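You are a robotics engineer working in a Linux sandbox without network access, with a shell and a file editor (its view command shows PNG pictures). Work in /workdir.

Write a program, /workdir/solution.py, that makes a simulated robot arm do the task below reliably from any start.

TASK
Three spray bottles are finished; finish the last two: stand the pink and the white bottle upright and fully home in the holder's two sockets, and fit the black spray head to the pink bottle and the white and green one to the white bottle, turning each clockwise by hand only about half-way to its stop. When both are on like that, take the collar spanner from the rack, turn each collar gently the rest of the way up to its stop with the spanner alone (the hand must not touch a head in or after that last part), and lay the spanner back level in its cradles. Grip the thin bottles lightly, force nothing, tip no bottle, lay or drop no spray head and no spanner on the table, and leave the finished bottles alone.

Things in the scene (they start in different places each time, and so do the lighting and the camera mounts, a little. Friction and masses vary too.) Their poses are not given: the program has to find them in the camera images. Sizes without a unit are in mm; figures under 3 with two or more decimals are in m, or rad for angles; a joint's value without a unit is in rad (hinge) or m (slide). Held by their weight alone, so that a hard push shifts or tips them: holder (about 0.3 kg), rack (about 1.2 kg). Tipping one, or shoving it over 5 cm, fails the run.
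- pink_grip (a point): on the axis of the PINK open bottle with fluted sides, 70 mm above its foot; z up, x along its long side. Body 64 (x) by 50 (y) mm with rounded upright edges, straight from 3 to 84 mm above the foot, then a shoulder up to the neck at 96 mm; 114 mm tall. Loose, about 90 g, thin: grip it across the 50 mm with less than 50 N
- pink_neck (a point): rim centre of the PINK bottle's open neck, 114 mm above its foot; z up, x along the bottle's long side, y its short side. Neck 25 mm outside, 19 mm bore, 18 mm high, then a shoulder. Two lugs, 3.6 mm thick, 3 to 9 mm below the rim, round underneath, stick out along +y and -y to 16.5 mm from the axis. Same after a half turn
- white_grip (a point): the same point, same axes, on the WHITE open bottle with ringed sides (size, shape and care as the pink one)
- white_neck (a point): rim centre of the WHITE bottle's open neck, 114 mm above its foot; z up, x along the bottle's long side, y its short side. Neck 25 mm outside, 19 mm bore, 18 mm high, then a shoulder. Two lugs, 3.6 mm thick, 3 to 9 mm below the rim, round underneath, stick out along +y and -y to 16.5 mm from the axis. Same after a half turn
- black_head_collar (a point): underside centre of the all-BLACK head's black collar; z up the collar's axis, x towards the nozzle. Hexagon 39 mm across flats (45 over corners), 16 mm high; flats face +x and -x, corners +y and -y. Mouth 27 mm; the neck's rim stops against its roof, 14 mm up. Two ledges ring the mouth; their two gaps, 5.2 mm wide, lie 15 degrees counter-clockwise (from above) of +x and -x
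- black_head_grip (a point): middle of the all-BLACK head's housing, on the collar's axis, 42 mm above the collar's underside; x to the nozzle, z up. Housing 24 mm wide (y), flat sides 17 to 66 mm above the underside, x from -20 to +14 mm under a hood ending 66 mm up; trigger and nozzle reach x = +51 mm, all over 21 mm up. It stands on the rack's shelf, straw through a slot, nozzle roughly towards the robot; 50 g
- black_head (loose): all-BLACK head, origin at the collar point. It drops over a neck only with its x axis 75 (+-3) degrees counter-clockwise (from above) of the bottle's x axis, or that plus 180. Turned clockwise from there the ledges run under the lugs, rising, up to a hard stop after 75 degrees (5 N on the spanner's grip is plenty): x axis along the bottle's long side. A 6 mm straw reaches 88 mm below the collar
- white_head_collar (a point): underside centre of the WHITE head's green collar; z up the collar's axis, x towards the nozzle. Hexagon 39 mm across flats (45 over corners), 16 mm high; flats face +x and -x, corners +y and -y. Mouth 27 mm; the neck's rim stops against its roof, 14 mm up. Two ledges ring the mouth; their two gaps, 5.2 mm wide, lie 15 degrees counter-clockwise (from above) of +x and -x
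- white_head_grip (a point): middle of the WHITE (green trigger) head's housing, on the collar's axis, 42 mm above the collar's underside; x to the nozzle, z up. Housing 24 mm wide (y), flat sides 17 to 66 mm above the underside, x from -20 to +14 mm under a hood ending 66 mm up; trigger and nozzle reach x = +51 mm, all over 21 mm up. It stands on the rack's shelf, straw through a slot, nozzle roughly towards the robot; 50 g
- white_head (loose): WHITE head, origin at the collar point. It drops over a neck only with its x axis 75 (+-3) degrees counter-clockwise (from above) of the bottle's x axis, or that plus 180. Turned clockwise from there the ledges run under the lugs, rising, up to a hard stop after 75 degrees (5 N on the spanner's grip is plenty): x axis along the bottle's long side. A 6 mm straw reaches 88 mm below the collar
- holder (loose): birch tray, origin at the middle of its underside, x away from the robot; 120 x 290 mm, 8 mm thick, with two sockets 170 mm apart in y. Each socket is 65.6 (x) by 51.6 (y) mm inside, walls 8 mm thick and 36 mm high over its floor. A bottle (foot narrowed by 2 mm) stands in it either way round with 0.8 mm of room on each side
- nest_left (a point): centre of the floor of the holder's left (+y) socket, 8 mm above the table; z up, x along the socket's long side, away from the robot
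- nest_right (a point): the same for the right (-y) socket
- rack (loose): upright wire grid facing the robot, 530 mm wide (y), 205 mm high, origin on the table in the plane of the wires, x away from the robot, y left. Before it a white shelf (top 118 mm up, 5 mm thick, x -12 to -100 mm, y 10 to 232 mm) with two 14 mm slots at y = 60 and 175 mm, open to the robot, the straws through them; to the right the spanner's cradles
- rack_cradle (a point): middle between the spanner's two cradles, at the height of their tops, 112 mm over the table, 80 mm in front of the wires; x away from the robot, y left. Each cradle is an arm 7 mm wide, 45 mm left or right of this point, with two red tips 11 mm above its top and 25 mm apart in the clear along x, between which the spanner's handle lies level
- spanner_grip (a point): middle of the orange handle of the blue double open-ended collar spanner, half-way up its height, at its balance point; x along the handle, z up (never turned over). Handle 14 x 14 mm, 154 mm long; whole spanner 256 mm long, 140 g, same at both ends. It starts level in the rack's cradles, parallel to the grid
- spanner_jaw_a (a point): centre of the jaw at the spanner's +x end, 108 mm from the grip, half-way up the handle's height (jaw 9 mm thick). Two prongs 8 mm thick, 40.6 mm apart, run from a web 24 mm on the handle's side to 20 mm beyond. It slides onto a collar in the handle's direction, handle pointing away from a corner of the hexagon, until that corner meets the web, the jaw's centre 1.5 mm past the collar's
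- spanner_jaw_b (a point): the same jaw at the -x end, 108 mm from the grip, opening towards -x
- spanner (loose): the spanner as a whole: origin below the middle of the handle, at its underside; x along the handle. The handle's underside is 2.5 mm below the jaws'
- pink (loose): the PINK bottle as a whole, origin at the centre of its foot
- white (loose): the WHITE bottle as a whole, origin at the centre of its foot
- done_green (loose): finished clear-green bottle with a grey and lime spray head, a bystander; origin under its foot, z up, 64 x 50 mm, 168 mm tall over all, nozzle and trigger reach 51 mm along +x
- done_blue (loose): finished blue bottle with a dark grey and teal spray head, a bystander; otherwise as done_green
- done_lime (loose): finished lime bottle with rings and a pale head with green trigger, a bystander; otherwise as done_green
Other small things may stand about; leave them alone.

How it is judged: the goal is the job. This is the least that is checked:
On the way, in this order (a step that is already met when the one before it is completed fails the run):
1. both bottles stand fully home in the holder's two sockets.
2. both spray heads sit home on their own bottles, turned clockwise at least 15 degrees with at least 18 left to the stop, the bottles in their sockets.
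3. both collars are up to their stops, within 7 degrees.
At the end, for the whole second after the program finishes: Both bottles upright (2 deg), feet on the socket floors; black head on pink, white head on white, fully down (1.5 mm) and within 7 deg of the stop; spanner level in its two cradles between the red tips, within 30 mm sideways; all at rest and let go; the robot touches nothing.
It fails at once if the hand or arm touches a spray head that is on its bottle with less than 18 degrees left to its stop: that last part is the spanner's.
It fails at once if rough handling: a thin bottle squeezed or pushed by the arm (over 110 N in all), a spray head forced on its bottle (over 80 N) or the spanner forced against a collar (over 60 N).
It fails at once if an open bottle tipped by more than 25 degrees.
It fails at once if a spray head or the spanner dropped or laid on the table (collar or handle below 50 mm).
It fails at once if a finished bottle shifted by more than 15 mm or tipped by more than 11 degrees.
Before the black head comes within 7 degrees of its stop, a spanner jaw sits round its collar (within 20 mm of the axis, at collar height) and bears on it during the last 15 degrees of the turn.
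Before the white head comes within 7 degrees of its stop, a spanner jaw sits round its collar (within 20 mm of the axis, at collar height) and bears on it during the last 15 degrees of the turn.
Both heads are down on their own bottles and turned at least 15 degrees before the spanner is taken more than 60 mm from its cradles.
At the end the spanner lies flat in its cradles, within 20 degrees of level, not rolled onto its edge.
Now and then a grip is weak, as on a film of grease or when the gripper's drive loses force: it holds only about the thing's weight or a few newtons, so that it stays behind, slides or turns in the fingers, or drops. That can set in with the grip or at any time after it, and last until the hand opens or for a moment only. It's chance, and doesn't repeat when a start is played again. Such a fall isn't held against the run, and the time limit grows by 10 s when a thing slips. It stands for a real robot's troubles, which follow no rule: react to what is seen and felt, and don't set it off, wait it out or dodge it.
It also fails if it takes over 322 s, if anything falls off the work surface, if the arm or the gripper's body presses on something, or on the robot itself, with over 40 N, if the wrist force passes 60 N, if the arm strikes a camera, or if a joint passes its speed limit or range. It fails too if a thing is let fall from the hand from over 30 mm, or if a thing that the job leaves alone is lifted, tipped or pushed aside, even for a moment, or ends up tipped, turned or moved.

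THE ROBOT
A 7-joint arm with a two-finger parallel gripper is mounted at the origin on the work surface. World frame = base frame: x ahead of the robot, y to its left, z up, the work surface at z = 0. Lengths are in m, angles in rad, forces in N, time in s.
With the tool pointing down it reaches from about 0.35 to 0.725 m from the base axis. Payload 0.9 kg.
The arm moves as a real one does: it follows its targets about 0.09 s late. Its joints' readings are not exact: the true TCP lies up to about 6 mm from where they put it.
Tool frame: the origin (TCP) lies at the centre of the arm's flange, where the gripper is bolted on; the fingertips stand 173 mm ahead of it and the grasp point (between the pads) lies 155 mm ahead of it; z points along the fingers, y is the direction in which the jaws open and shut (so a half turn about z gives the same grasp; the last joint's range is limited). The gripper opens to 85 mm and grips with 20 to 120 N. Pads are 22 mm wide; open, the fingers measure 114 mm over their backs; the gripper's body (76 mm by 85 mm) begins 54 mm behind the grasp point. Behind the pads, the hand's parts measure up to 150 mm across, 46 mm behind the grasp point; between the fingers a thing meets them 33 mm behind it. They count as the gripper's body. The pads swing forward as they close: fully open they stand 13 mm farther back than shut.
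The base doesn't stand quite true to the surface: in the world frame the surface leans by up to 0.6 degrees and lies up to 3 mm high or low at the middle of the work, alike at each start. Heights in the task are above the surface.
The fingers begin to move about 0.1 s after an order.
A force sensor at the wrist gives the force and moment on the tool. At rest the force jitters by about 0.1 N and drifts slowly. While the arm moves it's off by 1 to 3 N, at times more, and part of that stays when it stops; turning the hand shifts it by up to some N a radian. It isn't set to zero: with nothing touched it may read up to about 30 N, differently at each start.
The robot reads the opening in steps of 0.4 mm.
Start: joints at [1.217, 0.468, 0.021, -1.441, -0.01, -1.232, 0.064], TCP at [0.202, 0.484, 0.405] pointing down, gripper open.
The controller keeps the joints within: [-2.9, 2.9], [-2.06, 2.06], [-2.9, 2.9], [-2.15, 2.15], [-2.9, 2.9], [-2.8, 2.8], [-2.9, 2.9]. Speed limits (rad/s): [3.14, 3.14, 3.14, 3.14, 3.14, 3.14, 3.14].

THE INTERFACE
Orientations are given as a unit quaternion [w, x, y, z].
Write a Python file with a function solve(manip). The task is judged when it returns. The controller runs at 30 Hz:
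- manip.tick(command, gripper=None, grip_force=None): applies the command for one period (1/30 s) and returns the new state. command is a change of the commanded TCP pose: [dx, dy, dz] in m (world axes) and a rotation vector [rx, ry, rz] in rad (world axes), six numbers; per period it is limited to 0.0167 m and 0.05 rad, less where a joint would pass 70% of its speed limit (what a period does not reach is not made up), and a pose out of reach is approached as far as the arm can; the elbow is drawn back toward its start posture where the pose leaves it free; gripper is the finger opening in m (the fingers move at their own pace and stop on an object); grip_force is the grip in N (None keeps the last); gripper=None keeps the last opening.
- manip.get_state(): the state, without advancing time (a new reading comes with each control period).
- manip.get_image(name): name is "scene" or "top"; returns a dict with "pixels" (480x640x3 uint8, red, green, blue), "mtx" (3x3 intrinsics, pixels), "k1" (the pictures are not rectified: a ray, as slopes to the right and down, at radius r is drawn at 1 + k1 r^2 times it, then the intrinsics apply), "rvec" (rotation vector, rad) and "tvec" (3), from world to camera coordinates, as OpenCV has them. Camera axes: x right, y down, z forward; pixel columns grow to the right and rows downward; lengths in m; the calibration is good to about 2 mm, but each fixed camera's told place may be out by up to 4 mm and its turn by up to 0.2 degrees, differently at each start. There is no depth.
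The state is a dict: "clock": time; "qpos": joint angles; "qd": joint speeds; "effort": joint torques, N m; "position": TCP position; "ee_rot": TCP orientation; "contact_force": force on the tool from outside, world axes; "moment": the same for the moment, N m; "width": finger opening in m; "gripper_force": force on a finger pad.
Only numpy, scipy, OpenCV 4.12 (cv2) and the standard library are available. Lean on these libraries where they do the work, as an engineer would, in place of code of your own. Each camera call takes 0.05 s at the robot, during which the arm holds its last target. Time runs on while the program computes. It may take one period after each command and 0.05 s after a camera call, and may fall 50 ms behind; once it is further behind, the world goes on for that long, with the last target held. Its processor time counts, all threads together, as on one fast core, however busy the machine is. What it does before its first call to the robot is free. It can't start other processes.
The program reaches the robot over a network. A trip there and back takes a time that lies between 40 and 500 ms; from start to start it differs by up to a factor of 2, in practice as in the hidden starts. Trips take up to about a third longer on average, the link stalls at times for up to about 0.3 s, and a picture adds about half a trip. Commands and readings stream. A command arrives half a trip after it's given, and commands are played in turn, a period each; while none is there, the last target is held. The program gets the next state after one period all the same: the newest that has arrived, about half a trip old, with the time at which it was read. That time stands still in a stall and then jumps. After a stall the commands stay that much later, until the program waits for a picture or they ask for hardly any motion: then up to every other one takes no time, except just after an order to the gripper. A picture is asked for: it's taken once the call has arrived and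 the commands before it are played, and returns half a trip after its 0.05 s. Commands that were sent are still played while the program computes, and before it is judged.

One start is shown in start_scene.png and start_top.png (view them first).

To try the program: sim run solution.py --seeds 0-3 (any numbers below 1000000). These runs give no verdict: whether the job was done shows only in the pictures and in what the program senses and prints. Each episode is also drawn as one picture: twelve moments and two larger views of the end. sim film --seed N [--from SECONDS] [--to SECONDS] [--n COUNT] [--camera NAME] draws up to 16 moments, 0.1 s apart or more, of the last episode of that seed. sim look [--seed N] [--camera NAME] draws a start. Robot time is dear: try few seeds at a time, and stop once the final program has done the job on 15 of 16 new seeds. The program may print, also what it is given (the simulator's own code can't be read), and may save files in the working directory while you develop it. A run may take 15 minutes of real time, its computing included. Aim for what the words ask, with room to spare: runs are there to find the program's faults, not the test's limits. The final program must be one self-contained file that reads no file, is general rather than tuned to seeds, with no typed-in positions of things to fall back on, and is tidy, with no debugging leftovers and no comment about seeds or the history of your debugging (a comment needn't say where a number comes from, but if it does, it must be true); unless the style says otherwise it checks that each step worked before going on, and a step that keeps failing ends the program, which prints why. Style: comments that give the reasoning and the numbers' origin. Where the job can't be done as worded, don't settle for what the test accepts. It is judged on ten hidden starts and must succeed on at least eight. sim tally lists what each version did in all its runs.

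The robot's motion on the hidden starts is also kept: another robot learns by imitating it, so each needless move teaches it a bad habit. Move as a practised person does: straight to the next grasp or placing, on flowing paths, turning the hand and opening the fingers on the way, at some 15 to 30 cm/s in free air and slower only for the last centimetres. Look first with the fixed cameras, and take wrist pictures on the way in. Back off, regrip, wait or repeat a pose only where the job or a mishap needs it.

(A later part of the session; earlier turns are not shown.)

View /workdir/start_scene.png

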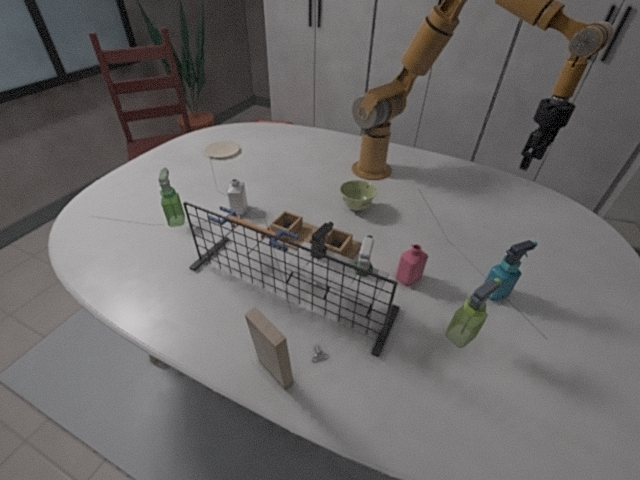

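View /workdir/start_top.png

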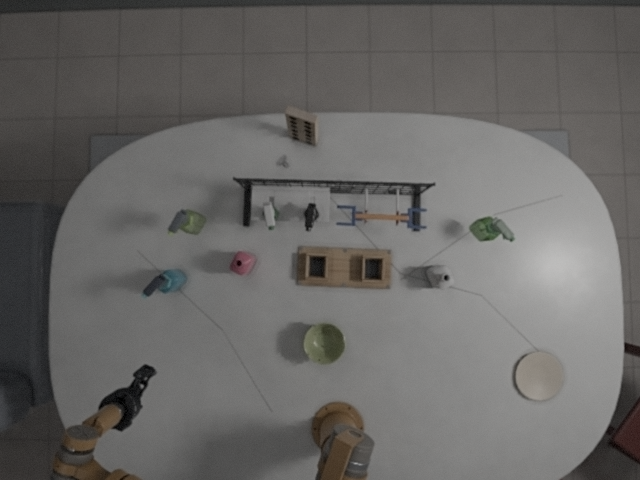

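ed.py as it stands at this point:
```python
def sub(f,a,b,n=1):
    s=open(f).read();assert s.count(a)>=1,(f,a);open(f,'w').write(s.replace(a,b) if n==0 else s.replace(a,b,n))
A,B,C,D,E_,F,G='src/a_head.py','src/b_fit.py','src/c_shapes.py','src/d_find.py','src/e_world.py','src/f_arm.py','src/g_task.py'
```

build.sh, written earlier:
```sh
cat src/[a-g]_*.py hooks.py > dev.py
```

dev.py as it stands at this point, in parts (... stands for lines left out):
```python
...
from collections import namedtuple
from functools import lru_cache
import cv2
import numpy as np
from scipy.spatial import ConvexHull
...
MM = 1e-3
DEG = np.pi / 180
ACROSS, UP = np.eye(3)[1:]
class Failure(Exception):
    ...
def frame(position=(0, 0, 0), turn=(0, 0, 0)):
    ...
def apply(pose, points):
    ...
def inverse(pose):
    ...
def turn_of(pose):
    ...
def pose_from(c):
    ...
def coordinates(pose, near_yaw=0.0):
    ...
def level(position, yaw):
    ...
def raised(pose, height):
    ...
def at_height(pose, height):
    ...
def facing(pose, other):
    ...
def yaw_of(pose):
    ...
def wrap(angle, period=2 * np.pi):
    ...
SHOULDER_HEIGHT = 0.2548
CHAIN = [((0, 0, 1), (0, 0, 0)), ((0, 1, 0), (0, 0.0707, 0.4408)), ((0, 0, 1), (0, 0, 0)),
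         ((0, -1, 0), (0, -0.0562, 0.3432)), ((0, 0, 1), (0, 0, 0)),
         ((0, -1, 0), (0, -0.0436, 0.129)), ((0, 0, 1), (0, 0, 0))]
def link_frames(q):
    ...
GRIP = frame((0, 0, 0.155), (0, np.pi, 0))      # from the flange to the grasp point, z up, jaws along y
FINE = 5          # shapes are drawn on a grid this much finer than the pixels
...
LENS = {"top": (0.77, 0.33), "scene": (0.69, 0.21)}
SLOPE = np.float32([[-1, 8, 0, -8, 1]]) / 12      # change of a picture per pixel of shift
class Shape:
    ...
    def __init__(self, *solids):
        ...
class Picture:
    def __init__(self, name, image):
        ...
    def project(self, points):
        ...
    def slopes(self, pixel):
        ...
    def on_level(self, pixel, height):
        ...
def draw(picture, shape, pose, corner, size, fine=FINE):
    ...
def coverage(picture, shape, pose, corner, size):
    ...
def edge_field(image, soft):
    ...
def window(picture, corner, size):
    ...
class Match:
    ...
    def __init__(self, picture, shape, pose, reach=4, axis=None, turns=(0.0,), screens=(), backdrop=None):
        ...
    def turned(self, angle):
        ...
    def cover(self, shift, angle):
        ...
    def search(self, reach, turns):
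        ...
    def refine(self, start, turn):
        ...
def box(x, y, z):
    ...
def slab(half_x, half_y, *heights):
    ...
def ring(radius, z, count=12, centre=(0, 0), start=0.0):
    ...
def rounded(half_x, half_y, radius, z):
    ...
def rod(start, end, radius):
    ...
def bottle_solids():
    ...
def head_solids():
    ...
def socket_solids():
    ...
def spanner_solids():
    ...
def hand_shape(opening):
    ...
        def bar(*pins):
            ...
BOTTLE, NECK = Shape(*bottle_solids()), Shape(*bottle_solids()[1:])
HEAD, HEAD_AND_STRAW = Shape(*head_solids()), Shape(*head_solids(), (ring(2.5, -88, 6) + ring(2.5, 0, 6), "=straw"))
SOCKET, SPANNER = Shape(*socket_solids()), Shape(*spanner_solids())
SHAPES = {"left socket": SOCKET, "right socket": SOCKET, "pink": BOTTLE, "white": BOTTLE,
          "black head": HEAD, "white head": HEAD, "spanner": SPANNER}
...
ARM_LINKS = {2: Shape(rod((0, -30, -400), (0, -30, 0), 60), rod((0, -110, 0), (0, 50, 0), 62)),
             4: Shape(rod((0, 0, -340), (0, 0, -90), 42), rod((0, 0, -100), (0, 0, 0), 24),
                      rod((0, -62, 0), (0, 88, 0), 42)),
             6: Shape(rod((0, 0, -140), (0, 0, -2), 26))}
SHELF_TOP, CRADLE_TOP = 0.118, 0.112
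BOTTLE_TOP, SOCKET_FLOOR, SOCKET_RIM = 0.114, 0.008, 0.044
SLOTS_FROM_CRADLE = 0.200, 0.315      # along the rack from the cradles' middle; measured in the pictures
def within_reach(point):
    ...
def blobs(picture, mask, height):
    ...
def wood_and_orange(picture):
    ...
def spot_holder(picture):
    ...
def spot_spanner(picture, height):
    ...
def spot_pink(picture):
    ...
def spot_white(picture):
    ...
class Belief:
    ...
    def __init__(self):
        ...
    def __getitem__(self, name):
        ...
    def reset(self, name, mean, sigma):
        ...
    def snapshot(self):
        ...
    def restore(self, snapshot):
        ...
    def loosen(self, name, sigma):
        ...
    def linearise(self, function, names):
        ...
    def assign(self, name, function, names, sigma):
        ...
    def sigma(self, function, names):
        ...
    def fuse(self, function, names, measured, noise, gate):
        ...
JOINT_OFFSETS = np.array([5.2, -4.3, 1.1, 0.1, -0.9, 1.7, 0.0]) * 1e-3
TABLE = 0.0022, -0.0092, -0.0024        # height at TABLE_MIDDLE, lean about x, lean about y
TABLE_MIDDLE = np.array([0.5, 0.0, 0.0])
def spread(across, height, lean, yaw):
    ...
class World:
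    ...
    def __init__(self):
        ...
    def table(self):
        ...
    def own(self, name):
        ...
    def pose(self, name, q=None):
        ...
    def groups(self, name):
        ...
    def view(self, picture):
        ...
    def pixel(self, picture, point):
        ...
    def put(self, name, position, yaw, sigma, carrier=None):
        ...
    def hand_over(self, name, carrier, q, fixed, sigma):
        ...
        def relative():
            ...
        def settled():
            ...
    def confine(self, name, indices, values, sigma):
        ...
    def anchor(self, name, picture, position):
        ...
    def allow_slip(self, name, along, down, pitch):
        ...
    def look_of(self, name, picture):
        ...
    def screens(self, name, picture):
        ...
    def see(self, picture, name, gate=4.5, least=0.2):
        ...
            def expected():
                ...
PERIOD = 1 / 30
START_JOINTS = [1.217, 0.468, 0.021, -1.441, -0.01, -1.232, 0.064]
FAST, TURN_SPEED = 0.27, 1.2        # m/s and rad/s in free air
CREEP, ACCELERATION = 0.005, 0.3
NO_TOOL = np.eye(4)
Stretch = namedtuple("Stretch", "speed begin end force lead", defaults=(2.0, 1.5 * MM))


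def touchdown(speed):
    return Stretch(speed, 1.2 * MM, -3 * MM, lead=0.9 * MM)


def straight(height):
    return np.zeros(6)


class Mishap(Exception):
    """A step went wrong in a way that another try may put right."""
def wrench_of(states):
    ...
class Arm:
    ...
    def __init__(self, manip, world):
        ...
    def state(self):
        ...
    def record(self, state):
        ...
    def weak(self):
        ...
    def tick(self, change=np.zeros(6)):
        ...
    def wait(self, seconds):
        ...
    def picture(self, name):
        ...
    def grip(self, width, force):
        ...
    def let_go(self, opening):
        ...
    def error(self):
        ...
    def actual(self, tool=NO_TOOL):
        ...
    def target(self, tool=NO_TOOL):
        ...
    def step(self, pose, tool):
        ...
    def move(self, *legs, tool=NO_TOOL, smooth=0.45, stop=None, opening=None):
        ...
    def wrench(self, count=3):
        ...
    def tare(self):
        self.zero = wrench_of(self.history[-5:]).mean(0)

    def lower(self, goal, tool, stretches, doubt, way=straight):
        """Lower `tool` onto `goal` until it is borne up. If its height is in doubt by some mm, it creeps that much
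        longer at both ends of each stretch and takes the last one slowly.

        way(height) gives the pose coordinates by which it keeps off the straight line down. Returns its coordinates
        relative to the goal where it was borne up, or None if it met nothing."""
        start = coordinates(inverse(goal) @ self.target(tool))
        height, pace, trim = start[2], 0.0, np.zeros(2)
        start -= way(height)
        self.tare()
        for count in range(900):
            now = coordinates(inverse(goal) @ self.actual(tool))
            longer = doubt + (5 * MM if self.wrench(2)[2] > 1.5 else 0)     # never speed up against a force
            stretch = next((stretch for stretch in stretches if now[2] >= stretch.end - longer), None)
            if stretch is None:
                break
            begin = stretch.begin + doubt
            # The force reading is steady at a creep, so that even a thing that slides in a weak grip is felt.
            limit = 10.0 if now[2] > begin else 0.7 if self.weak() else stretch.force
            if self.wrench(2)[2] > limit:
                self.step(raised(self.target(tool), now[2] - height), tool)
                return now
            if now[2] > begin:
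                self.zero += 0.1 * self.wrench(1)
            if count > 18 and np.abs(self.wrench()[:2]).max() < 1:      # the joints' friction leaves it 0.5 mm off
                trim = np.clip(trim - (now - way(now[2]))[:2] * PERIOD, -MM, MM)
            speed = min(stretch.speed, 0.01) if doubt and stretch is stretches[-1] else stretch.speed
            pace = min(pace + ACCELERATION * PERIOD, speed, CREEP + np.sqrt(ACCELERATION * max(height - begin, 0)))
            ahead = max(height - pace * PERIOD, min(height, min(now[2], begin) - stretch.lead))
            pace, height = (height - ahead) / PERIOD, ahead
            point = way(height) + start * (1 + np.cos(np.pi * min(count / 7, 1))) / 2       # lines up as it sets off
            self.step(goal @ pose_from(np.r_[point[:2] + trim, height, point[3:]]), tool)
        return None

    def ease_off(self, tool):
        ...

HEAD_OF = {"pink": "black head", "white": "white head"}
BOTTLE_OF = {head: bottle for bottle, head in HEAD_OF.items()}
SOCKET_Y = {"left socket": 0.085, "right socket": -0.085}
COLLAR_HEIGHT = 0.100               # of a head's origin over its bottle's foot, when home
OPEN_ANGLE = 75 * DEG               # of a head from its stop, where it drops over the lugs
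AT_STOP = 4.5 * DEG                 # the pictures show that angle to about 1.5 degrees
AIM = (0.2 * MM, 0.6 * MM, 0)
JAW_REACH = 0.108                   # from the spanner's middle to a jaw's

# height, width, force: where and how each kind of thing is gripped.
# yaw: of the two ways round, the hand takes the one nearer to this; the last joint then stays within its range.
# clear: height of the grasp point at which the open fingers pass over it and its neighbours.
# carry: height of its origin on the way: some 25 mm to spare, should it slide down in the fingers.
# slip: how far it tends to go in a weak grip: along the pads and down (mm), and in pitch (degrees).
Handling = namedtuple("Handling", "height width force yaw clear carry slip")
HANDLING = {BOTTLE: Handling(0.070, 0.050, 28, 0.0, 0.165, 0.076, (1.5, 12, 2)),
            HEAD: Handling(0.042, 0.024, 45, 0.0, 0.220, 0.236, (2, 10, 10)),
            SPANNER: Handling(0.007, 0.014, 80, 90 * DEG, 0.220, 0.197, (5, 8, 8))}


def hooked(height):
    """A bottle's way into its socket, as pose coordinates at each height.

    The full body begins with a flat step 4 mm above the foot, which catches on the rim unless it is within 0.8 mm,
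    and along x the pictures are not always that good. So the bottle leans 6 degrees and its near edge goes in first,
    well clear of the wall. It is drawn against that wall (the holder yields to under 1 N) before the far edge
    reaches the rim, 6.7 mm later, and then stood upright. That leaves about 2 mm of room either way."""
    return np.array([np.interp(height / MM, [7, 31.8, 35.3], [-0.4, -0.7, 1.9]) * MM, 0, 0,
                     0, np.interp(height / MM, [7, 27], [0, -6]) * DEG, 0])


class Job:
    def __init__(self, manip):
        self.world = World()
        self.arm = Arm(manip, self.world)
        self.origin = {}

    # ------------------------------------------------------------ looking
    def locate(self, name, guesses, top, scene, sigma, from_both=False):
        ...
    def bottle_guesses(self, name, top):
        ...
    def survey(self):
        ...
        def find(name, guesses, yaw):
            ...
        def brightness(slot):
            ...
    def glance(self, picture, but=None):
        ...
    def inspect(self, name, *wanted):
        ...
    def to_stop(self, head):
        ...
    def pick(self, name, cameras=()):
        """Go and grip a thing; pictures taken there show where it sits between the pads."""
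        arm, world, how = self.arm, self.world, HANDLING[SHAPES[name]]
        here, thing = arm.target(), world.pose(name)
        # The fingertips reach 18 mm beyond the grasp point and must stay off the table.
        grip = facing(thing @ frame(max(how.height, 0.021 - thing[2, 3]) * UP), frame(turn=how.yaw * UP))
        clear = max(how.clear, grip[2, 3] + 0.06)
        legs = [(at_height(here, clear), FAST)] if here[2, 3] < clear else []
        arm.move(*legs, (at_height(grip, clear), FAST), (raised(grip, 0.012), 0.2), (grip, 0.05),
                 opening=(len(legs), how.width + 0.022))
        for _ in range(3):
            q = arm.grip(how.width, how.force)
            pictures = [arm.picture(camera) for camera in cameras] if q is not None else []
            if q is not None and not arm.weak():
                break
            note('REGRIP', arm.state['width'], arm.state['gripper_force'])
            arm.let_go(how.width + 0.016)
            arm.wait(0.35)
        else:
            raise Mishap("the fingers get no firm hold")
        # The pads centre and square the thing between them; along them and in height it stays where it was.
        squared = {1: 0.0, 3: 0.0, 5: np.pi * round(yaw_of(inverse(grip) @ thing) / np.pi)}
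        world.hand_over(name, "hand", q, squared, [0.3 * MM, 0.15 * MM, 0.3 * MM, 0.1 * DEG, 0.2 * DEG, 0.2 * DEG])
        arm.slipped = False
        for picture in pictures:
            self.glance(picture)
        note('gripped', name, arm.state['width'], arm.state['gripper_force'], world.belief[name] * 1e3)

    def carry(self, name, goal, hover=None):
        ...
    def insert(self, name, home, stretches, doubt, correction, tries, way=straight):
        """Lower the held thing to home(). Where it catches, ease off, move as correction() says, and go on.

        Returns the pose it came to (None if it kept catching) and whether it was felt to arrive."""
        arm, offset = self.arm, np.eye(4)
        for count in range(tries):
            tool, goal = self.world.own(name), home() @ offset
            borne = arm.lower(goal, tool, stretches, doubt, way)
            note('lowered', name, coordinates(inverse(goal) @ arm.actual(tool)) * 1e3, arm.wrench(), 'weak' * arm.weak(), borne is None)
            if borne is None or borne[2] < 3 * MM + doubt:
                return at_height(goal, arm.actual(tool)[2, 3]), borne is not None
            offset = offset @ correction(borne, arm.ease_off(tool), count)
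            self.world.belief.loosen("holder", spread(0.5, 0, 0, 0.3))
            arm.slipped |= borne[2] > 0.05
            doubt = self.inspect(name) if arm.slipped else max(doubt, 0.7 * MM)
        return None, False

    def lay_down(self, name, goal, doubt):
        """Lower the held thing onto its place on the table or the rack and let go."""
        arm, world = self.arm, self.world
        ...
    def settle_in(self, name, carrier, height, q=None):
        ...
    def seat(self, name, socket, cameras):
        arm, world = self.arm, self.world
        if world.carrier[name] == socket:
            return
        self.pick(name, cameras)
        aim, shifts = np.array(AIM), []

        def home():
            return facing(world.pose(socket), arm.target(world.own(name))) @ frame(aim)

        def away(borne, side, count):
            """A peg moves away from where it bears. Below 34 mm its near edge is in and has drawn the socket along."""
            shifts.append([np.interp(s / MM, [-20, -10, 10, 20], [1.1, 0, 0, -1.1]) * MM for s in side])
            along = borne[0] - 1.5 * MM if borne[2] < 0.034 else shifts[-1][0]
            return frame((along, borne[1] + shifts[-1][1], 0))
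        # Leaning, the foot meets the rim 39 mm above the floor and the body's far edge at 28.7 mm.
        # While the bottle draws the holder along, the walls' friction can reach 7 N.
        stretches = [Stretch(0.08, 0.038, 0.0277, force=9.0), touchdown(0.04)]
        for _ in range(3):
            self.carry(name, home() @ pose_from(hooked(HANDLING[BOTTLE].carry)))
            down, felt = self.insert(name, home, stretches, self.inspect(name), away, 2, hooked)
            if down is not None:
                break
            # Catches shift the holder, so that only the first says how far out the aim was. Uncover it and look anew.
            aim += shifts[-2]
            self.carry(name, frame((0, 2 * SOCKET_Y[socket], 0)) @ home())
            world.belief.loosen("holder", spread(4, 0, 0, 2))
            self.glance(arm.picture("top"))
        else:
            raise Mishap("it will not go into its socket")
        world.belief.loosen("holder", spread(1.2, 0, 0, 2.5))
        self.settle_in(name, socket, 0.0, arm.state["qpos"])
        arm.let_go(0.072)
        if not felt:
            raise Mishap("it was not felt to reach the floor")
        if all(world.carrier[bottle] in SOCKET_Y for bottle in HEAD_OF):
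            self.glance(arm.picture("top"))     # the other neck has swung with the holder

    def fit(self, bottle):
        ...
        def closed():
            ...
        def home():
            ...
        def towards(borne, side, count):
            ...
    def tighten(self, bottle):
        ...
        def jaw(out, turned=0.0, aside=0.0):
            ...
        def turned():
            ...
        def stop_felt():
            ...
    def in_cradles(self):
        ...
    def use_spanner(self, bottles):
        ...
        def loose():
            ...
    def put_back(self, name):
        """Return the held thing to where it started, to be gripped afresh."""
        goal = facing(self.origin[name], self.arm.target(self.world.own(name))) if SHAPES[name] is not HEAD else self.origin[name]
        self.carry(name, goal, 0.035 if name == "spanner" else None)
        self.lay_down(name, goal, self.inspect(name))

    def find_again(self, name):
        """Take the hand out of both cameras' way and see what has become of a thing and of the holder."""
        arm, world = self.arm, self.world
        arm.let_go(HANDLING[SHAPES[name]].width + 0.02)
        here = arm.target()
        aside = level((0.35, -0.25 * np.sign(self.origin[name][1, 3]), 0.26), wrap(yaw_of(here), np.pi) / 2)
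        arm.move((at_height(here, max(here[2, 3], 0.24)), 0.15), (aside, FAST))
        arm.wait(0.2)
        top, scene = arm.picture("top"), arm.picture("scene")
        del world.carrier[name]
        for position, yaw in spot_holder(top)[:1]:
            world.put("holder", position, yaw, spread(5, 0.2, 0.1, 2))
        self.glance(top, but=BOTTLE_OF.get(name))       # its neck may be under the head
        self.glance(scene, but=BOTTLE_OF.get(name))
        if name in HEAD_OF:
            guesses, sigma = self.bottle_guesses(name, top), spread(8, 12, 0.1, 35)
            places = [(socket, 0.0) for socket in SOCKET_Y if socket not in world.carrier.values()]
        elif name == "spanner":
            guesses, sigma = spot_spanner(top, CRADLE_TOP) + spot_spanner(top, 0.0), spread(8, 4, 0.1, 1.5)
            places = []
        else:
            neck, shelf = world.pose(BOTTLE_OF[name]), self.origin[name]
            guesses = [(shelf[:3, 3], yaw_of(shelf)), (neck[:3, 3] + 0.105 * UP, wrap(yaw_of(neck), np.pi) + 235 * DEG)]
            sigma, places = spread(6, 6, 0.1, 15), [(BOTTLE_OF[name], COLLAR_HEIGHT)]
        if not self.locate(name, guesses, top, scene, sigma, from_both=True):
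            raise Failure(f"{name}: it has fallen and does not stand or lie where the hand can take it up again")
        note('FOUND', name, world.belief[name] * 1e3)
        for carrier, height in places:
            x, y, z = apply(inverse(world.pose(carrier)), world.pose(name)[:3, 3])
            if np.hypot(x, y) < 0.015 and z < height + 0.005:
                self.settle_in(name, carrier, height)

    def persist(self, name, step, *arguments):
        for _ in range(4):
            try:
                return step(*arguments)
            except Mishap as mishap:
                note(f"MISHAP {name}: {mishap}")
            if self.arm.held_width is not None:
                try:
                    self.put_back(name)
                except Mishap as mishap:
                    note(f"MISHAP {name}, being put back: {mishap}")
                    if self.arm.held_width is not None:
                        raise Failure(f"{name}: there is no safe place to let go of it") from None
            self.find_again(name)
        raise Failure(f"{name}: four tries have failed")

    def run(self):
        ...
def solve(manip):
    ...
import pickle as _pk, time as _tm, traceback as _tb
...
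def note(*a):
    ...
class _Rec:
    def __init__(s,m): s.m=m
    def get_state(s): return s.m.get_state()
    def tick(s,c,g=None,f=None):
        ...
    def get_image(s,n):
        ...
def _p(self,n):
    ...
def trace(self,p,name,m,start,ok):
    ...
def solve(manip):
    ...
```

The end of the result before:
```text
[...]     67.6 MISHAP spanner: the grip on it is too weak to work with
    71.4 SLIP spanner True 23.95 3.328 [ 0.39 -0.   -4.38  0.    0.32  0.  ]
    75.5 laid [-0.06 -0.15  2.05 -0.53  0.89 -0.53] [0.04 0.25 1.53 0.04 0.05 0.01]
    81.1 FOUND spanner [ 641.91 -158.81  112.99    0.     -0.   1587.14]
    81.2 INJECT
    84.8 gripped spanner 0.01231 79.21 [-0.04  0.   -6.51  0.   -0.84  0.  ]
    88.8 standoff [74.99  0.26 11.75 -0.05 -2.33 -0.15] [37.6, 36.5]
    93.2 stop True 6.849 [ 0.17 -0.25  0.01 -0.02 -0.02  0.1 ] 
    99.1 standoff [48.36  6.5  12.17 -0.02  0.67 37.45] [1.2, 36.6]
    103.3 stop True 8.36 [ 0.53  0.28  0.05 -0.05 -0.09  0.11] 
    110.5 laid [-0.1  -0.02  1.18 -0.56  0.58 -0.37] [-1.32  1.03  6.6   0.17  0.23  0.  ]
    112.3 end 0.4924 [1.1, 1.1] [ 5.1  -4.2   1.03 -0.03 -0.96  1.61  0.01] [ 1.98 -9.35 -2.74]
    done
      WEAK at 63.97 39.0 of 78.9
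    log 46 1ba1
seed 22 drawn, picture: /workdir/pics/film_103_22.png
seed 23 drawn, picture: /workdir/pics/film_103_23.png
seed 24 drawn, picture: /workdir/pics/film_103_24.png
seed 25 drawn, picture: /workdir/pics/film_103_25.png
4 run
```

```bash
cd /workdir && export OMP_NUM_THREADS=1 && python3 - <<'E'
from ed import *
s=open(G).read();i=s.index('def hooked(');j=s.index('class Job:')
open(G,'w').write(s[:i]+'''def hooked(height, wall=-np.inf):
    """A bottle's way into its socket, as pose coordinates at each height.

    The full body begins with a flat step 4 mm above the foot, which catches on the rim unless it is within 0.8 mm,
    and along x the pictures can be out by 2.5 mm. So the bottle leans 8 degrees and its near edge goes in first,
    at 36.5 mm, well clear of the wall. It is drawn back until it feels that wall (the holder yields to under 1 N),
    which lets the far edge pass, the foot's at 31.8 mm and the body's at 27.5 mm. Then it is stood upright."""
    along = np.interp(height / MM, [29.5, 32.2, 36.3], [-2.7, -1.2, 3.3]) * MM
    lean = np.interp(height / MM, [6, 26.5], [0, 8]) * DEG
    return np.array([max(along, wall - 0.8 * MM), 0, 0, 0, -lean, 0])


'''+s[j:])
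sub(F,'def straight(height):','def straight(height, wall):')
sub(F,'''        way(height) gives the pose coordinates by which it keeps off the straight line down. Returns its coordinates
        relative to the goal where it was borne up, or None if it met nothing."""''','''        way(height, wall) gives the pose coordinates by which it keeps off the straight line down; `wall` is the x at
        which something was first felt to push it along x. Returns its coordinates relative to the goal where it was
        borne up, or None if it met nothing."""''')
sub(F,'''        height, pace, trim = start[2], 0.0, np.zeros(2)
        start -= way(height)''','''        height, pace, trim, wall = start[2], 0.0, np.zeros(2), -np.inf
        start -= way(height, wall)''')
sub(F,'''                self.zero += 0.1 * self.wrench(1)
''','''                self.zero += 0.1 * self.wrench(1)
            elif wall == -np.inf and goal[:3, 0] @ np.cross(UP, self.wrench()[3:]) > 0.075:     # 0.35 N at the foot
                wall = now[0]; note('wall', now[:3] * 1e3, self.wrench())
''')
sub(F,'way(now[2]))','way(now[2], wall))')
sub(F,'point = way(height) + start * (1 + np.cos(np.pi * min(count / 7, 1))) / 2       # lines up as it sets off','point = way(height, wall) + start * (1 + np.cos(np.pi * min(count / 7, 1))) / 2     # lines up as it sets off')
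s=open(G).read();i=s.index("        def away(");j=s.index('        for _ in range(3):\n            self.carry(name, home()')
open(G,'w').write(s[:i]+'''        def away(borne, side, count):
            """A peg moves away from where it bears: on the far edge, on a long side, or else on the near edge."""
            x, y, _ = side / MM
            across = np.interp(y, [-14, -6, 6, 14], [1.1, 0, 0, -1.1])
            shifts.append(MM * np.array((-1.5, 0, 0) if x > 15 else (0 if abs(y) > 18 else 1.5, across, 0)))
            drawn = borne[0] if borne[2] < 0.0335 else 0.0      # with the near edge in, the socket has come along
            return frame(shifts[-1] + (drawn, borne[1], 0))
        # The foot meets the rim 40 mm above the floor. While it draws the holder, the walls' friction can reach 7 N.
        stretches = [Stretch(0.08, 0.0385, 0.0267, force=9.0, lead=1.7 * MM), touchdown(0.04)]
'''+s[j:])
sub(G,'AIM = (0.2 * MM, 0.6 * MM, 0)','AIM = (0, 0.6 * MM, 0)')
sub(G,'spread(8, 12, 0.1, 35)','spread(8, 18, 0.1, 35)')
sub(G,'''        self.lay_down(name, goal, self.inspect(name))
''','''        try:
            doubt = self.inspect(name)
        except Mishap:
            doubt = 0.025       # then it has to be felt for
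        self.lay_down(name, goal, doubt)
''')
sub(G,'''        for _ in range(3):
            self.inspect("spanner", name)
            if arm.weak():
                raise Mishap("the grip on it is too weak to work with")
            tool = world.own("spanner") @ end
''','''        for _ in range(4):
            doubt = self.inspect("spanner", name)
            if arm.weak():
                raise Mishap("the grip on it is too weak to work with")
            tool = world.own("spanner") @ end
            if doubt > MM:      # it may have shifted in the fingers: line it up and look once more
                arm.move((raised(jaw(ready), 0.012), 0.1), tool=tool, smooth=0.3)
                continue
''')
E
sh build.sh; sim run dev.py --seeds 23,24,12,26
```

```text
seed 23: ran (203.11 s, 5.37 s of it while the program computed)
  peaks (forces smoothed over 0.04 s; joint_speed as a share of its limit): {'wrist_N': 17.04, 'joint_speed': 0.5}
  printed:
    5.6 gripped pink 0.05036 28.5 [  0.71   0.   -68.91   0.    -1.67   0.  ]
    9.7 wall [ 3.32 -0.03 35.54] [-0.09  0.38  3.38 -0.06 -0.07  0.01]
    10.9 lowered pink [   3.7    -0.23   31.22    0.16 -140.76   -1.43] [-3.22  0.31  9.16 -0.08  0.14 -0.14]  False
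    11.5 caught [ 32.99 -11.22  -4.67] 10.93
    13.8 wall [ 0.2  -0.4  33.12] [ 0.49  0.25  0.12  0.09 -0.09 -0.  ]
    15.6 lowered pink [  -0.14    0.49   26.47    1.14 -139.49   -0.87] [-3.47  1.14 11.71  0.14  0.03 -0.12]  False
    16.2 caught [34.11 -7.49 -4.78] 15.83
    21.4 wall [ 3.39 -0.41 35.8 ] [ 0.22  0.01  4.6  -0.14 -0.1   0.01]
    22.8 lowered pink [   4.6     0.84   30.46    0.87 -141.84    0.27] [-3.45  0.84  9.51  0.04  0.1  -0.01]  False
    23.5 caught [ 34.36 -12.98  -4.89] 11.75
    25.6 wall [ 0.14 -0.16 33.06] [ 0.39  0.18  0.22  0.01 -0.11 -0.01]
    27.4 lowered pink [   2.31   -0.96   26.24    0.44 -136.25   -3.24] [-2.54  1.91  9.81  0.28 -0.04 -0.05]  False
    28.1 caught [ 35.36 -14.34  -4.84] 11.59
    33.4 wall [ 3.41 -0.34 35.82] [ 0.48 -1.37  5.93 -0.42 -0.1   0.  ]
    33.5 lowered pink [   3.4    -0.38   35.67   -0.67 -142.91   -0.4 ] [ 0.85 -1.47  9.39 -0.61 -0.2  -0.  ]  False
    34.1 caught [-28.3  -27.71   4.06] 12.53
    35.9 wall [ 1.64  0.35 34.71] [ 0.56 -0.13  0.35  0.02 -0.1  -0.01]
    37.9 lowered pink [   1.97   -0.01   26.66    1.04 -139.95   -0.77] [-2.96  1.64  9.99  0.34  0.03  0.02]  False
    38.5 caught [30.13 -0.27 -4.24] 12.09
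    40.4 MISHAP pink: it will not go into its socket
    44.5 laid [-0.08 -0.18  0.46 -0.3   0.7  -0.52] [ 0.01  0.14  3.11 -0.01  0.07  0.01]
    50.2 FOUND pink [460.88 315.31  -1.06   0.    -0.05 375.56]
    55.1 gripped pink 0.04998 30.05 [  0.25   0.   -69.9    0.    -0.39   0.  ]
    59.9 wall [-1.1  -0.53 31.64] [ 0.43  0.74  0.09  0.11 -0.08 -0.  ]
    63.0 lowered pink [-1.34  0.39 -0.38  1.17 -0.3  -1.22] [-0.34  0.04  4.87 -0.07  0.    0.03]  False
    63.0 in left socket [-1.34  0.99  0.    0.    0.   -1.22]
    67.5 gripped white 0.05036 29.76 [  0.28   0.   -69.61   0.    -0.63   0.  ]
    71.8 wall [ 3.27 -0.07 35.75] [ 0.44 -0.04  1.18  0.03 -0.08 -0.01]
    73.6 lowered white [   3.63   -0.12   31.25   -0.37 -139.55    0.22] [-3.25  0.13  9.75  0.03  0.24  0.13]  False
    74.3 caught [21.15  0.32 -2.97] 13.11
    76.2 wall [ 0.19 -0.03 33.52] [ 0.72 -0.08 -0.34 -0.02 -0.08 -0.01]
    78.0 lowered white [   1.51   -0.78   26.85   -0.99 -140.92   -0.5 ] [-3.1   0.28  9.11  0.05  0.12  0.19]  False
    78.7 caught [28.52 -2.63 -4.05] 12.53
    83.9 wall [ 3.02  0.13 35.51] [ 0.43  0.53  2.08  0.14 -0.09 -0.01]
    85.2 lowered white [   4.07   -0.46   31.1    -0.78 -141.29   -0.27] [-3.17 -0.42  9.88 -0.21  0.16  0.11]  False
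    85.8 caught [23.42 -4.81 -3.34] 13.27
    88.0 wall [-0.4   0.31 32.54] [ 0.45 -0.03  0.23 -0.01 -0.12  0.01]
    89.5 lowered white [  -1.86   -0.82   26.35   -0.55 -138.39   -1.12] [-3.5   0.24 11.3   0.06  0.15  0.18]  False
    90.1 caught [28.62  2.21 -3.98] 15.06
    95.6 wall [ 2.92 -0.09 35.56] [ 0.26  0.42  2.02  0.13 -0.09 -0.01]
    97.0 lowered white [   3.83    0.02   29.94   -0.39 -140.88   -0.21] [-3.33 -0.43  9.4  -0.01  0.16  0.16]  False
    97.7 caught [31.52 12.41 -4.44] 11.86
    99.8 wall [ 0.77  0.09 33.52] [ 0.69  0.26  0.26  0.02 -0.12  0.02]
    101.7 lowered white [   1.82   -0.4    26.5    -0.68 -138.88   -0.1 ] [-2.83  0.24  9.6  -0.03  0.1   0.16]  False
    102.4 caught [26.71 -5.19 -3.74] 12.29
    104.1 MISHAP white: it will not go into its socket
    108.4 laid [ 0.15 -0.    0.19 -0.19  0.42 -0.53] [-0.05  0.59  2.7   0.1   0.09 -0.02]
    114.5 FOUND white [ 531.43 -358.84    0.09    0.07    0.02 -215.46]
    119.2 gripped white 0.05036 29.74 [ -0.11   0.   -69.54   0.    -0.33   0.  ]
    123.4 wall [ 3.08 -0.07 35.57] [ 0.13 -0.07  1.5   0.03 -0.09 -0.01]
    124.7 lowered white [   3.79   -0.03   31.24   -0.37 -140.64    0.  ] [-3.48  0.04  9.38 -0.07  0.22  0.09]  False
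    125.3 caught [28.06 -0.08 -3.97] 12.17
    127.5 wall [-0.85 -0.04 32.42] [ 0.61 -0.1   0.51 -0.   -0.11  0.01]
    129.0 lowered white [  -2.11   -0.48   26.39   -0.56 -138.46   -0.67] [-3.49  0.64 10.38  0.15  0.15  0.19]  False
    129.6 caught [31.95  5.68 -4.44] 15.67
    135.9 wall [-1.71  0.14 31.  ] [ 0.37 -0.65  0.15 -0.16 -0.07  0.  ]
    138.4 lowered white [-0.6  -0.23  0.   -0.1  -1.41 -0.32] [-0.11  0.64  2.21  0.13 -0.01  0.07]  False
    138.4 in right socket [-2.1   0.37  0.    0.    0.   -0.32]
    142.0 gripped white head 0.0235 44.88 [   -0.15     0.     -42.18     0.      -0.21 -3141.59]
    149.3 lowered white head [-0.09  0.29  0.24  2.1  -0.19 -0.42] [ 0.91  0.28  3.83  0.05 -0.15 -0.01]  False
    150.9 turned [ 1.12 -0.65  6.79  0.05 -0.17  0.27]
    150.9 in white [   -0.1     -0.34   100.       0.       0.   -2425.46]
    154.5 gripped black head 0.0235 45.29 [    0.14     0.     -41.02     0.       1.52 -3141.59]
    155.3 MISHAP black head: it has slipped out of the fingers
    159.4 FOUND black head [ 652.86  196.85  118.94    0.     -0.01 3002.24]
    163.0 gripped black head 0.0235 45.22 [   -0.31     0.     -42.25     0.      -0.58 -3141.59]
    169.9 lowered black head [-0.42  0.53  1.03  1.   -0.02 -0.46] [-0.2   0.08  3.11  0.06  0.03  0.  ]  False
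    171.5 turned [ 0.92 -1.18  6.26  0.06 -0.18  0.27]
    171.5 in pink [    0.08    -0.52   100.       0.       0.   -2472.14]
    175.2 gripped spanner 0.01268 78.86 [ 0.1   0.   -6.87  0.   -0.79  0.  ]
    179.0 standoff [75.01  0.53 11.9  -0.03 -1.63  1.78] [37.1, 36.9]
    183.1 stop True 5.815 [-0.43  0.34 -0.34  0.06  0.04  0.1 ] 
    189.0 standoff [45.07 -0.02 12.04 -0.04  0.58  0.12] [37.1, -1.7]
    193.2 stop True 9.155 [ 0.45  1.71  3.09 -0.08  0.02  0.11] 
    199.8 laid [ 0.31  0.09  0.15  0.2  -0.14 -1.21] [-0.25  0.64  2.49  0.1   0.03  0.  ]
    201.5 end 0.4551 [-1.5, -0.4] [ 4.81 -4.38  0.91  0.69 -1.1   2.06  0.02] [ 2.52 -9.05 -2.16]
    done
      WEAK at 154.73 24.0 of 45.4
    log 52 4e17
seed 24: ran (91.25 s, 2.42 s of it while the program computed)
  peaks (forces smoothed over 0.04 s; joint_speed as a share of its limit): {'wrist_N': 21.8, 'joint_speed': 0.52}
  printed:
    6.2 gripped white 0.04961 29.21 [  0.83   0.   -68.29   0.    -1.53   0.  ]
    11.3 wall [-0.76  0.   32.3 ] [ 0.37  0.12 -0.2  -0.   -0.08  0.01]
    14.5 lowered white [-0.82  0.54  0.04  0.42 -0.17 -0.42] [ 0.24  0.26  3.22 -0.06 -0.02 -0.02]  False
    14.5 in left socket [-0.82  1.14  0.    0.    0.   -0.42]
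    19.0 gripped pink 0.04998 30.12 [ -0.16   0.   -69.65   0.    -0.13   0.  ]
    23.3 wall [ 3.24 -0.08 35.71] [ 0.45  0.24  2.75  0.1  -0.09 -0.01]
    25.6 lowered pink [   4.27   -0.63   27.1    -0.95 -141.51   -0.57] [-2.91  0.53 10.36  0.12  0.05  0.13]  False
    26.2 caught [28.21 -4.95 -4.02] 14.64
    28.5 wall [-1.25 -0.18 31.98] [ 0.57  0.33  0.31 -0.01 -0.09  0.01]
    33.2 lowered pink [-1.97 -0.47  0.58 -0.28  0.09 -0.47] [ 0.83  0.43  2.58  0.08 -0.14 -0.01]  False
    33.2 in right socket [ 0.88 -0.49  0.    0.    0.   -0.47]
    37.0 gripped white head 0.0235 45.79 [   -0.18     0.     -42.23     0.      -0.1  -3141.59]
    44.6 lowered white head [-0.17  0.41  0.4   1.1  -0.17 -0.55] [-0.04  0.29  2.47  0.05  0.01 -0.  ]  False
    46.2 turned [ 1.14  0.87  7.48  0.14 -0.14  0.04]
    46.2 in white [   -0.14    -0.47   100.       0.       0.   -2400.03]
    49.6 gripped black head 0.0235 44.6 [    0.25     0.     -40.26     0.       2.77 -3141.59]
    57.4 lowered black head [-0.12  0.9   0.62  1.36 -0.56 -0.46] [-0.09  0.24  3.36  0.09  0.05  0.  ]  False
    59.1 turned [ 1.27  0.95  6.16  0.11 -0.17  0.04]
    59.1 in pink [   -0.05    -0.25   100.       0.       0.   -2400.89]
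    62.5 gripped spanner 0.01268 80.5 [ 0.16  0.   -7.11  0.   -0.96  0.  ]
    66.4 standoff [ 75.41  -1.09  11.99  -0.07  -0.46 -15.22] [37.9, 37.2]
    70.8 stop True 8.136 [-0.23  0.78 -0.07  0.13  0.01  0.1 ] 
    76.8 standoff [46.55  2.06 12.26 -0.03  1.77 16.7 ] [-1.2, 37.0]
    81.0 stop True 8.481 [ 0.66  0.05  0.18 -0.03 -0.12  0.1 ] 
    87.9 laid [-0.02  0.17  0.13  0.13  0.49 -0.45] [-0.15  0.19  2.56  0.02  0.08 -0.01]
    89.7 end 0.5159 [-1.1, 1.4] [ 5.48 -4.13  1.28  0.03 -0.92  1.8   0.02] [ 2.26 -9.19 -1.86]
    done
    log 49 bbda
seed 12: ran (140.73 s, 3.62 s of it while the program computed)
  peaks (forces smoothed over 0.04 s; joint_speed as a share of its limit): {'wrist_N': 20.12, 'joint_speed': 0.52}
  printed:
    6.4 REGRIP 0.04998 2.252
    9.1 gripped white 0.04961 30.61 [ -0.47   0.   -70.06   0.     0.14   0.  ]
    14.0 wall [ 0.57 -0.22 32.67] [ 0.45 -0.18  0.47  0.   -0.09  0.  ]
    16.1 lowered white [   0.47   -0.04   27.32    0.33 -140.77   -0.6 ] [-3.16 -0.15  9.71 -0.01  0.08 -0.01]  False
    16.7 caught [30.49  4.36 -4.33] 20.14
    17.7 SLIP white True 30.33 1.749 [  0.04  -0.01 -71.36   0.    -0.72   0.  ]
    19.0 wall [ 3.37  0.41 35.91] [ 0.67  0.59  4.01  0.26 -0.1  -0.01]
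    21.3 lowered white [   4.45    0.92   27.48    1.33 -142.6     0.09] [-2.49  1.06 10.81  0.09 -0.1   0.02]  False
    22.1 caught [30.21 -8.08 -4.32] 18.71
    23.0 SLIP white True 30.37 2.91 [ -2.87  -0.03 -69.67   0.01   2.51  -0.  ]
    29.4 wall [-0.88  0.14 32.38] [ 0.92  0.11  0.44 -0.01 -0.12  0.01]
    56.9 lowered white [ 0.07  0.02  1.21  1.04 -1.24 -1.83] [-0.02  0.1  -0.12  0.01 -0.    0.01]  True
    56.9 in left socket [-1.43  0.62  0.    0.    0.   -1.83]
    57.1 MISHAP white: it was not felt to reach the floor
    62.2 FOUND white [487.46 112.58   8.56   0.03   0.02  -8.9 ]
    62.2 in left socket [ 0.41  0.39  0.    0.    0.   68.61]
    65.2 REGRIP 0.04998 5.069
    67.0 gripped pink 0.04961 30.68 [ -0.2    0.   -69.64   0.    -0.8    0.  ]
    72.2 wall [ 1.21 -0.01 33.94] [ 0.53 -0.58  0.51 -0.18 -0.07  0.  ]
    73.9 lowered pink [   2.1    -0.16   27.76   -0.21 -140.78   -0.28] [-3.05  0.87  9.54  0.09  0.12  0.04]  False
    74.5 caught [29.55 -4.09 -4.19] 14.7
    76.5 wall [ 0.18 -0.12 33.14] [ 0.62 -0.31  0.09 -0.01 -0.11  0.01]
    82.0 lowered pink [-0.76 -0.04  0.28 -0.16  0.41 -0.37] [ 0.67  0.57  3.73  0.03 -0.11 -0.01]  False
    82.0 in right socket [-0.27  0.4   0.    0.    0.   -0.37]
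    85.8 gripped white head 0.0235 45.19 [   -0.35     0.     -42.23     0.      -0.56 -3141.59]
    93.5 lowered white head [-0.04  0.48  0.57  0.82 -0.64 -0.54] [-0.5  -0.42  2.5  -0.05  0.12 -0.  ]  False
    95.1 turned [0.75 0.49 9.78 0.03 0.01 0.13]
    95.1 in white [   -0.24    -0.17   100.       0.       0.   -2380.98]
    98.4 gripped black head 0.0235 44.5 [    0.02     0.     -40.47     0.       2.25 -3141.59]
    106.0 lowered black head [-0.4   1.16  0.89  1.5  -0.26 -0.37] [-0.37  0.32  3.58  0.11  0.05 -0.  ]  False
    107.6 turned [ 0.95  0.49  5.92  0.04 -0.13  0.15]
    107.6 in pink [   -0.18    -0.34   100.       0.       0.   -2415.22]
    111.3 gripped spanner 0.01268 79.42 [ 0.16  0.   -6.9   0.   -1.05  0.  ]
    115.3 standoff [76.04  0.57 11.92 -0.08  0.28  5.47] [37.6, 37.0]
    119.7 stop True 7.128 [-0.24 -0.05 -0.35  0.03  0.06  0.11] 
    125.7 standoff [46.43  2.51 12.02 -0.05 -0.83 18.05] [-0.2, 36.9]
    130.0 stop True 8.314 [ 0.52 -0.14  0.14 -0.09 -0.08  0.1 ] 
    137.2 laid [ 0.04  0.15  0.34  0.22  0.35 -0.49] [-0.46  0.43  2.5  -0.03  0.09 -0.01]
    139.1 end 0.3975 [0.1, -0.9] [ 5.19 -4.25  1.05  0.23 -1.05  1.72 -0.  ] [ 2.17 -9.21 -3.38]
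    done
    log 51 ccad
seed 26: ran (94.27 s, 2.72 s of it while the program computed)
  peaks (forces smoothed over 0.04 s; joint_speed as a share of its limit): {'wrist_N': 15.24, 'joint_speed': 0.52}
  printed:
    6.0 gripped pink 0.04961 31.88 [  0.27   0.   -69.12   0.    -1.84   0.  ]
    10.9 wall [ 0.53 -0.19 32.79] [ 0.71 -0.09  0.23  0.01 -0.11  0.  ]
    13.0 lowered pink [   1.46    0.07   27.59    0.26 -142.28   -0.45] [-2.41 -0.04  9.48  0.05 -0.    0.  ]  False
    13.7 caught [29.31  1.48 -4.2 ] 15.66
    20.4 wall [-2.52  0.04  0.7 ] [ 0.29  0.06 -0.16  0.   -0.08  0.  ]
    20.7 lowered pink [-2.78 -0.05  0.23 -0.03  0.12 -0.43] [-0.03  0.53  3.55  0.02  0.   -0.01]  False
    20.7 in left socket [-2.9   0.59  0.    0.    0.   -0.43]
    25.2 gripped white 0.04998 30.16 [  0.46   0.   -69.32   0.    -1.     0.  ]
    30.5 wall [-0.09 -0.04 32.95] [ 0.52 -0.13  0.17 -0.   -0.09 -0.  ]
    34.2 lowered white [-0.41  0.5   0.23 -0.37 -0.45  0.85] [-0.27 -0.26  4.    0.03  0.01  0.02]  False
    34.2 in right socket [-0.41  1.1   0.    0.    0.    0.85]
    38.1 gripped white head 0.0235 45.59 [    0.09     0.     -42.02     0.       0.02 -3141.59]
    45.6 lowered white head [-0.03  0.52  0.55  1.01 -0.65 -0.44] [-0.15  0.32  2.61  0.07  0.04 -0.  ]  False
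    47.2 turned [ 0.55  0.04  9.09  0.09 -0.18  0.06]
    47.2 in white [   -0.4     -0.36   100.       0.       0.   -2389.13]
    51.2 gripped black head 0.0235 44.76 [   -0.12     0.     -40.53     0.       1.84 -3141.59]
    59.5 lowered black head [-0.17  0.34  0.53  0.89 -0.31 -0.44] [-0.41  0.3   3.64  0.05  0.12  0.  ]  False
    61.1 turned [ 0.5   0.65  8.79  0.11 -0.24  0.07]
    61.1 in pink [   -0.09    -0.52   100.       0.       0.   -2371.6 ]
    65.0 gripped spanner 0.01268 79.02 [ 0.15  0.   -7.14  0.   -0.91  0.  ]
    69.0 standoff [75.28  0.22 11.92  0.12 -0.53  3.25] [37.4, 36.9]
    73.3 stop True 6.884 [ 0.19  0.27  0.02  0.04 -0.02  0.11] 
    79.5 standoff [50.63  9.92 12.16 -0.01  1.48 50.49] [37.7, 0.2]
    83.9 stop True 8.992 [-0.26 -0.34 -0.02 -0.04  0.01  0.11] 
    90.9 laid [-0.    0.2   0.18  0.17  0.44 -0.48] [-0.47  0.12  2.63  0.    0.08 -0.  ]
    92.8 end 0.4404 [0.4, 0.0] [ 5.27 -4.09  1.13  0.28 -0.95  1.95 -0.  ] [ 2.22 -9.05 -2.11]
    done
    log 50 2ae5
seed 12 drawn, picture: /workdir/pics/film_107_12.png
seed 23 drawn, picture: /workdir/pics/film_107_23.png
seed 24 drawn, picture: /workdir/pics/film_107_24.png
seed 26 drawn, picture: /workdir/pics/film_107_26.png
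4 run
```

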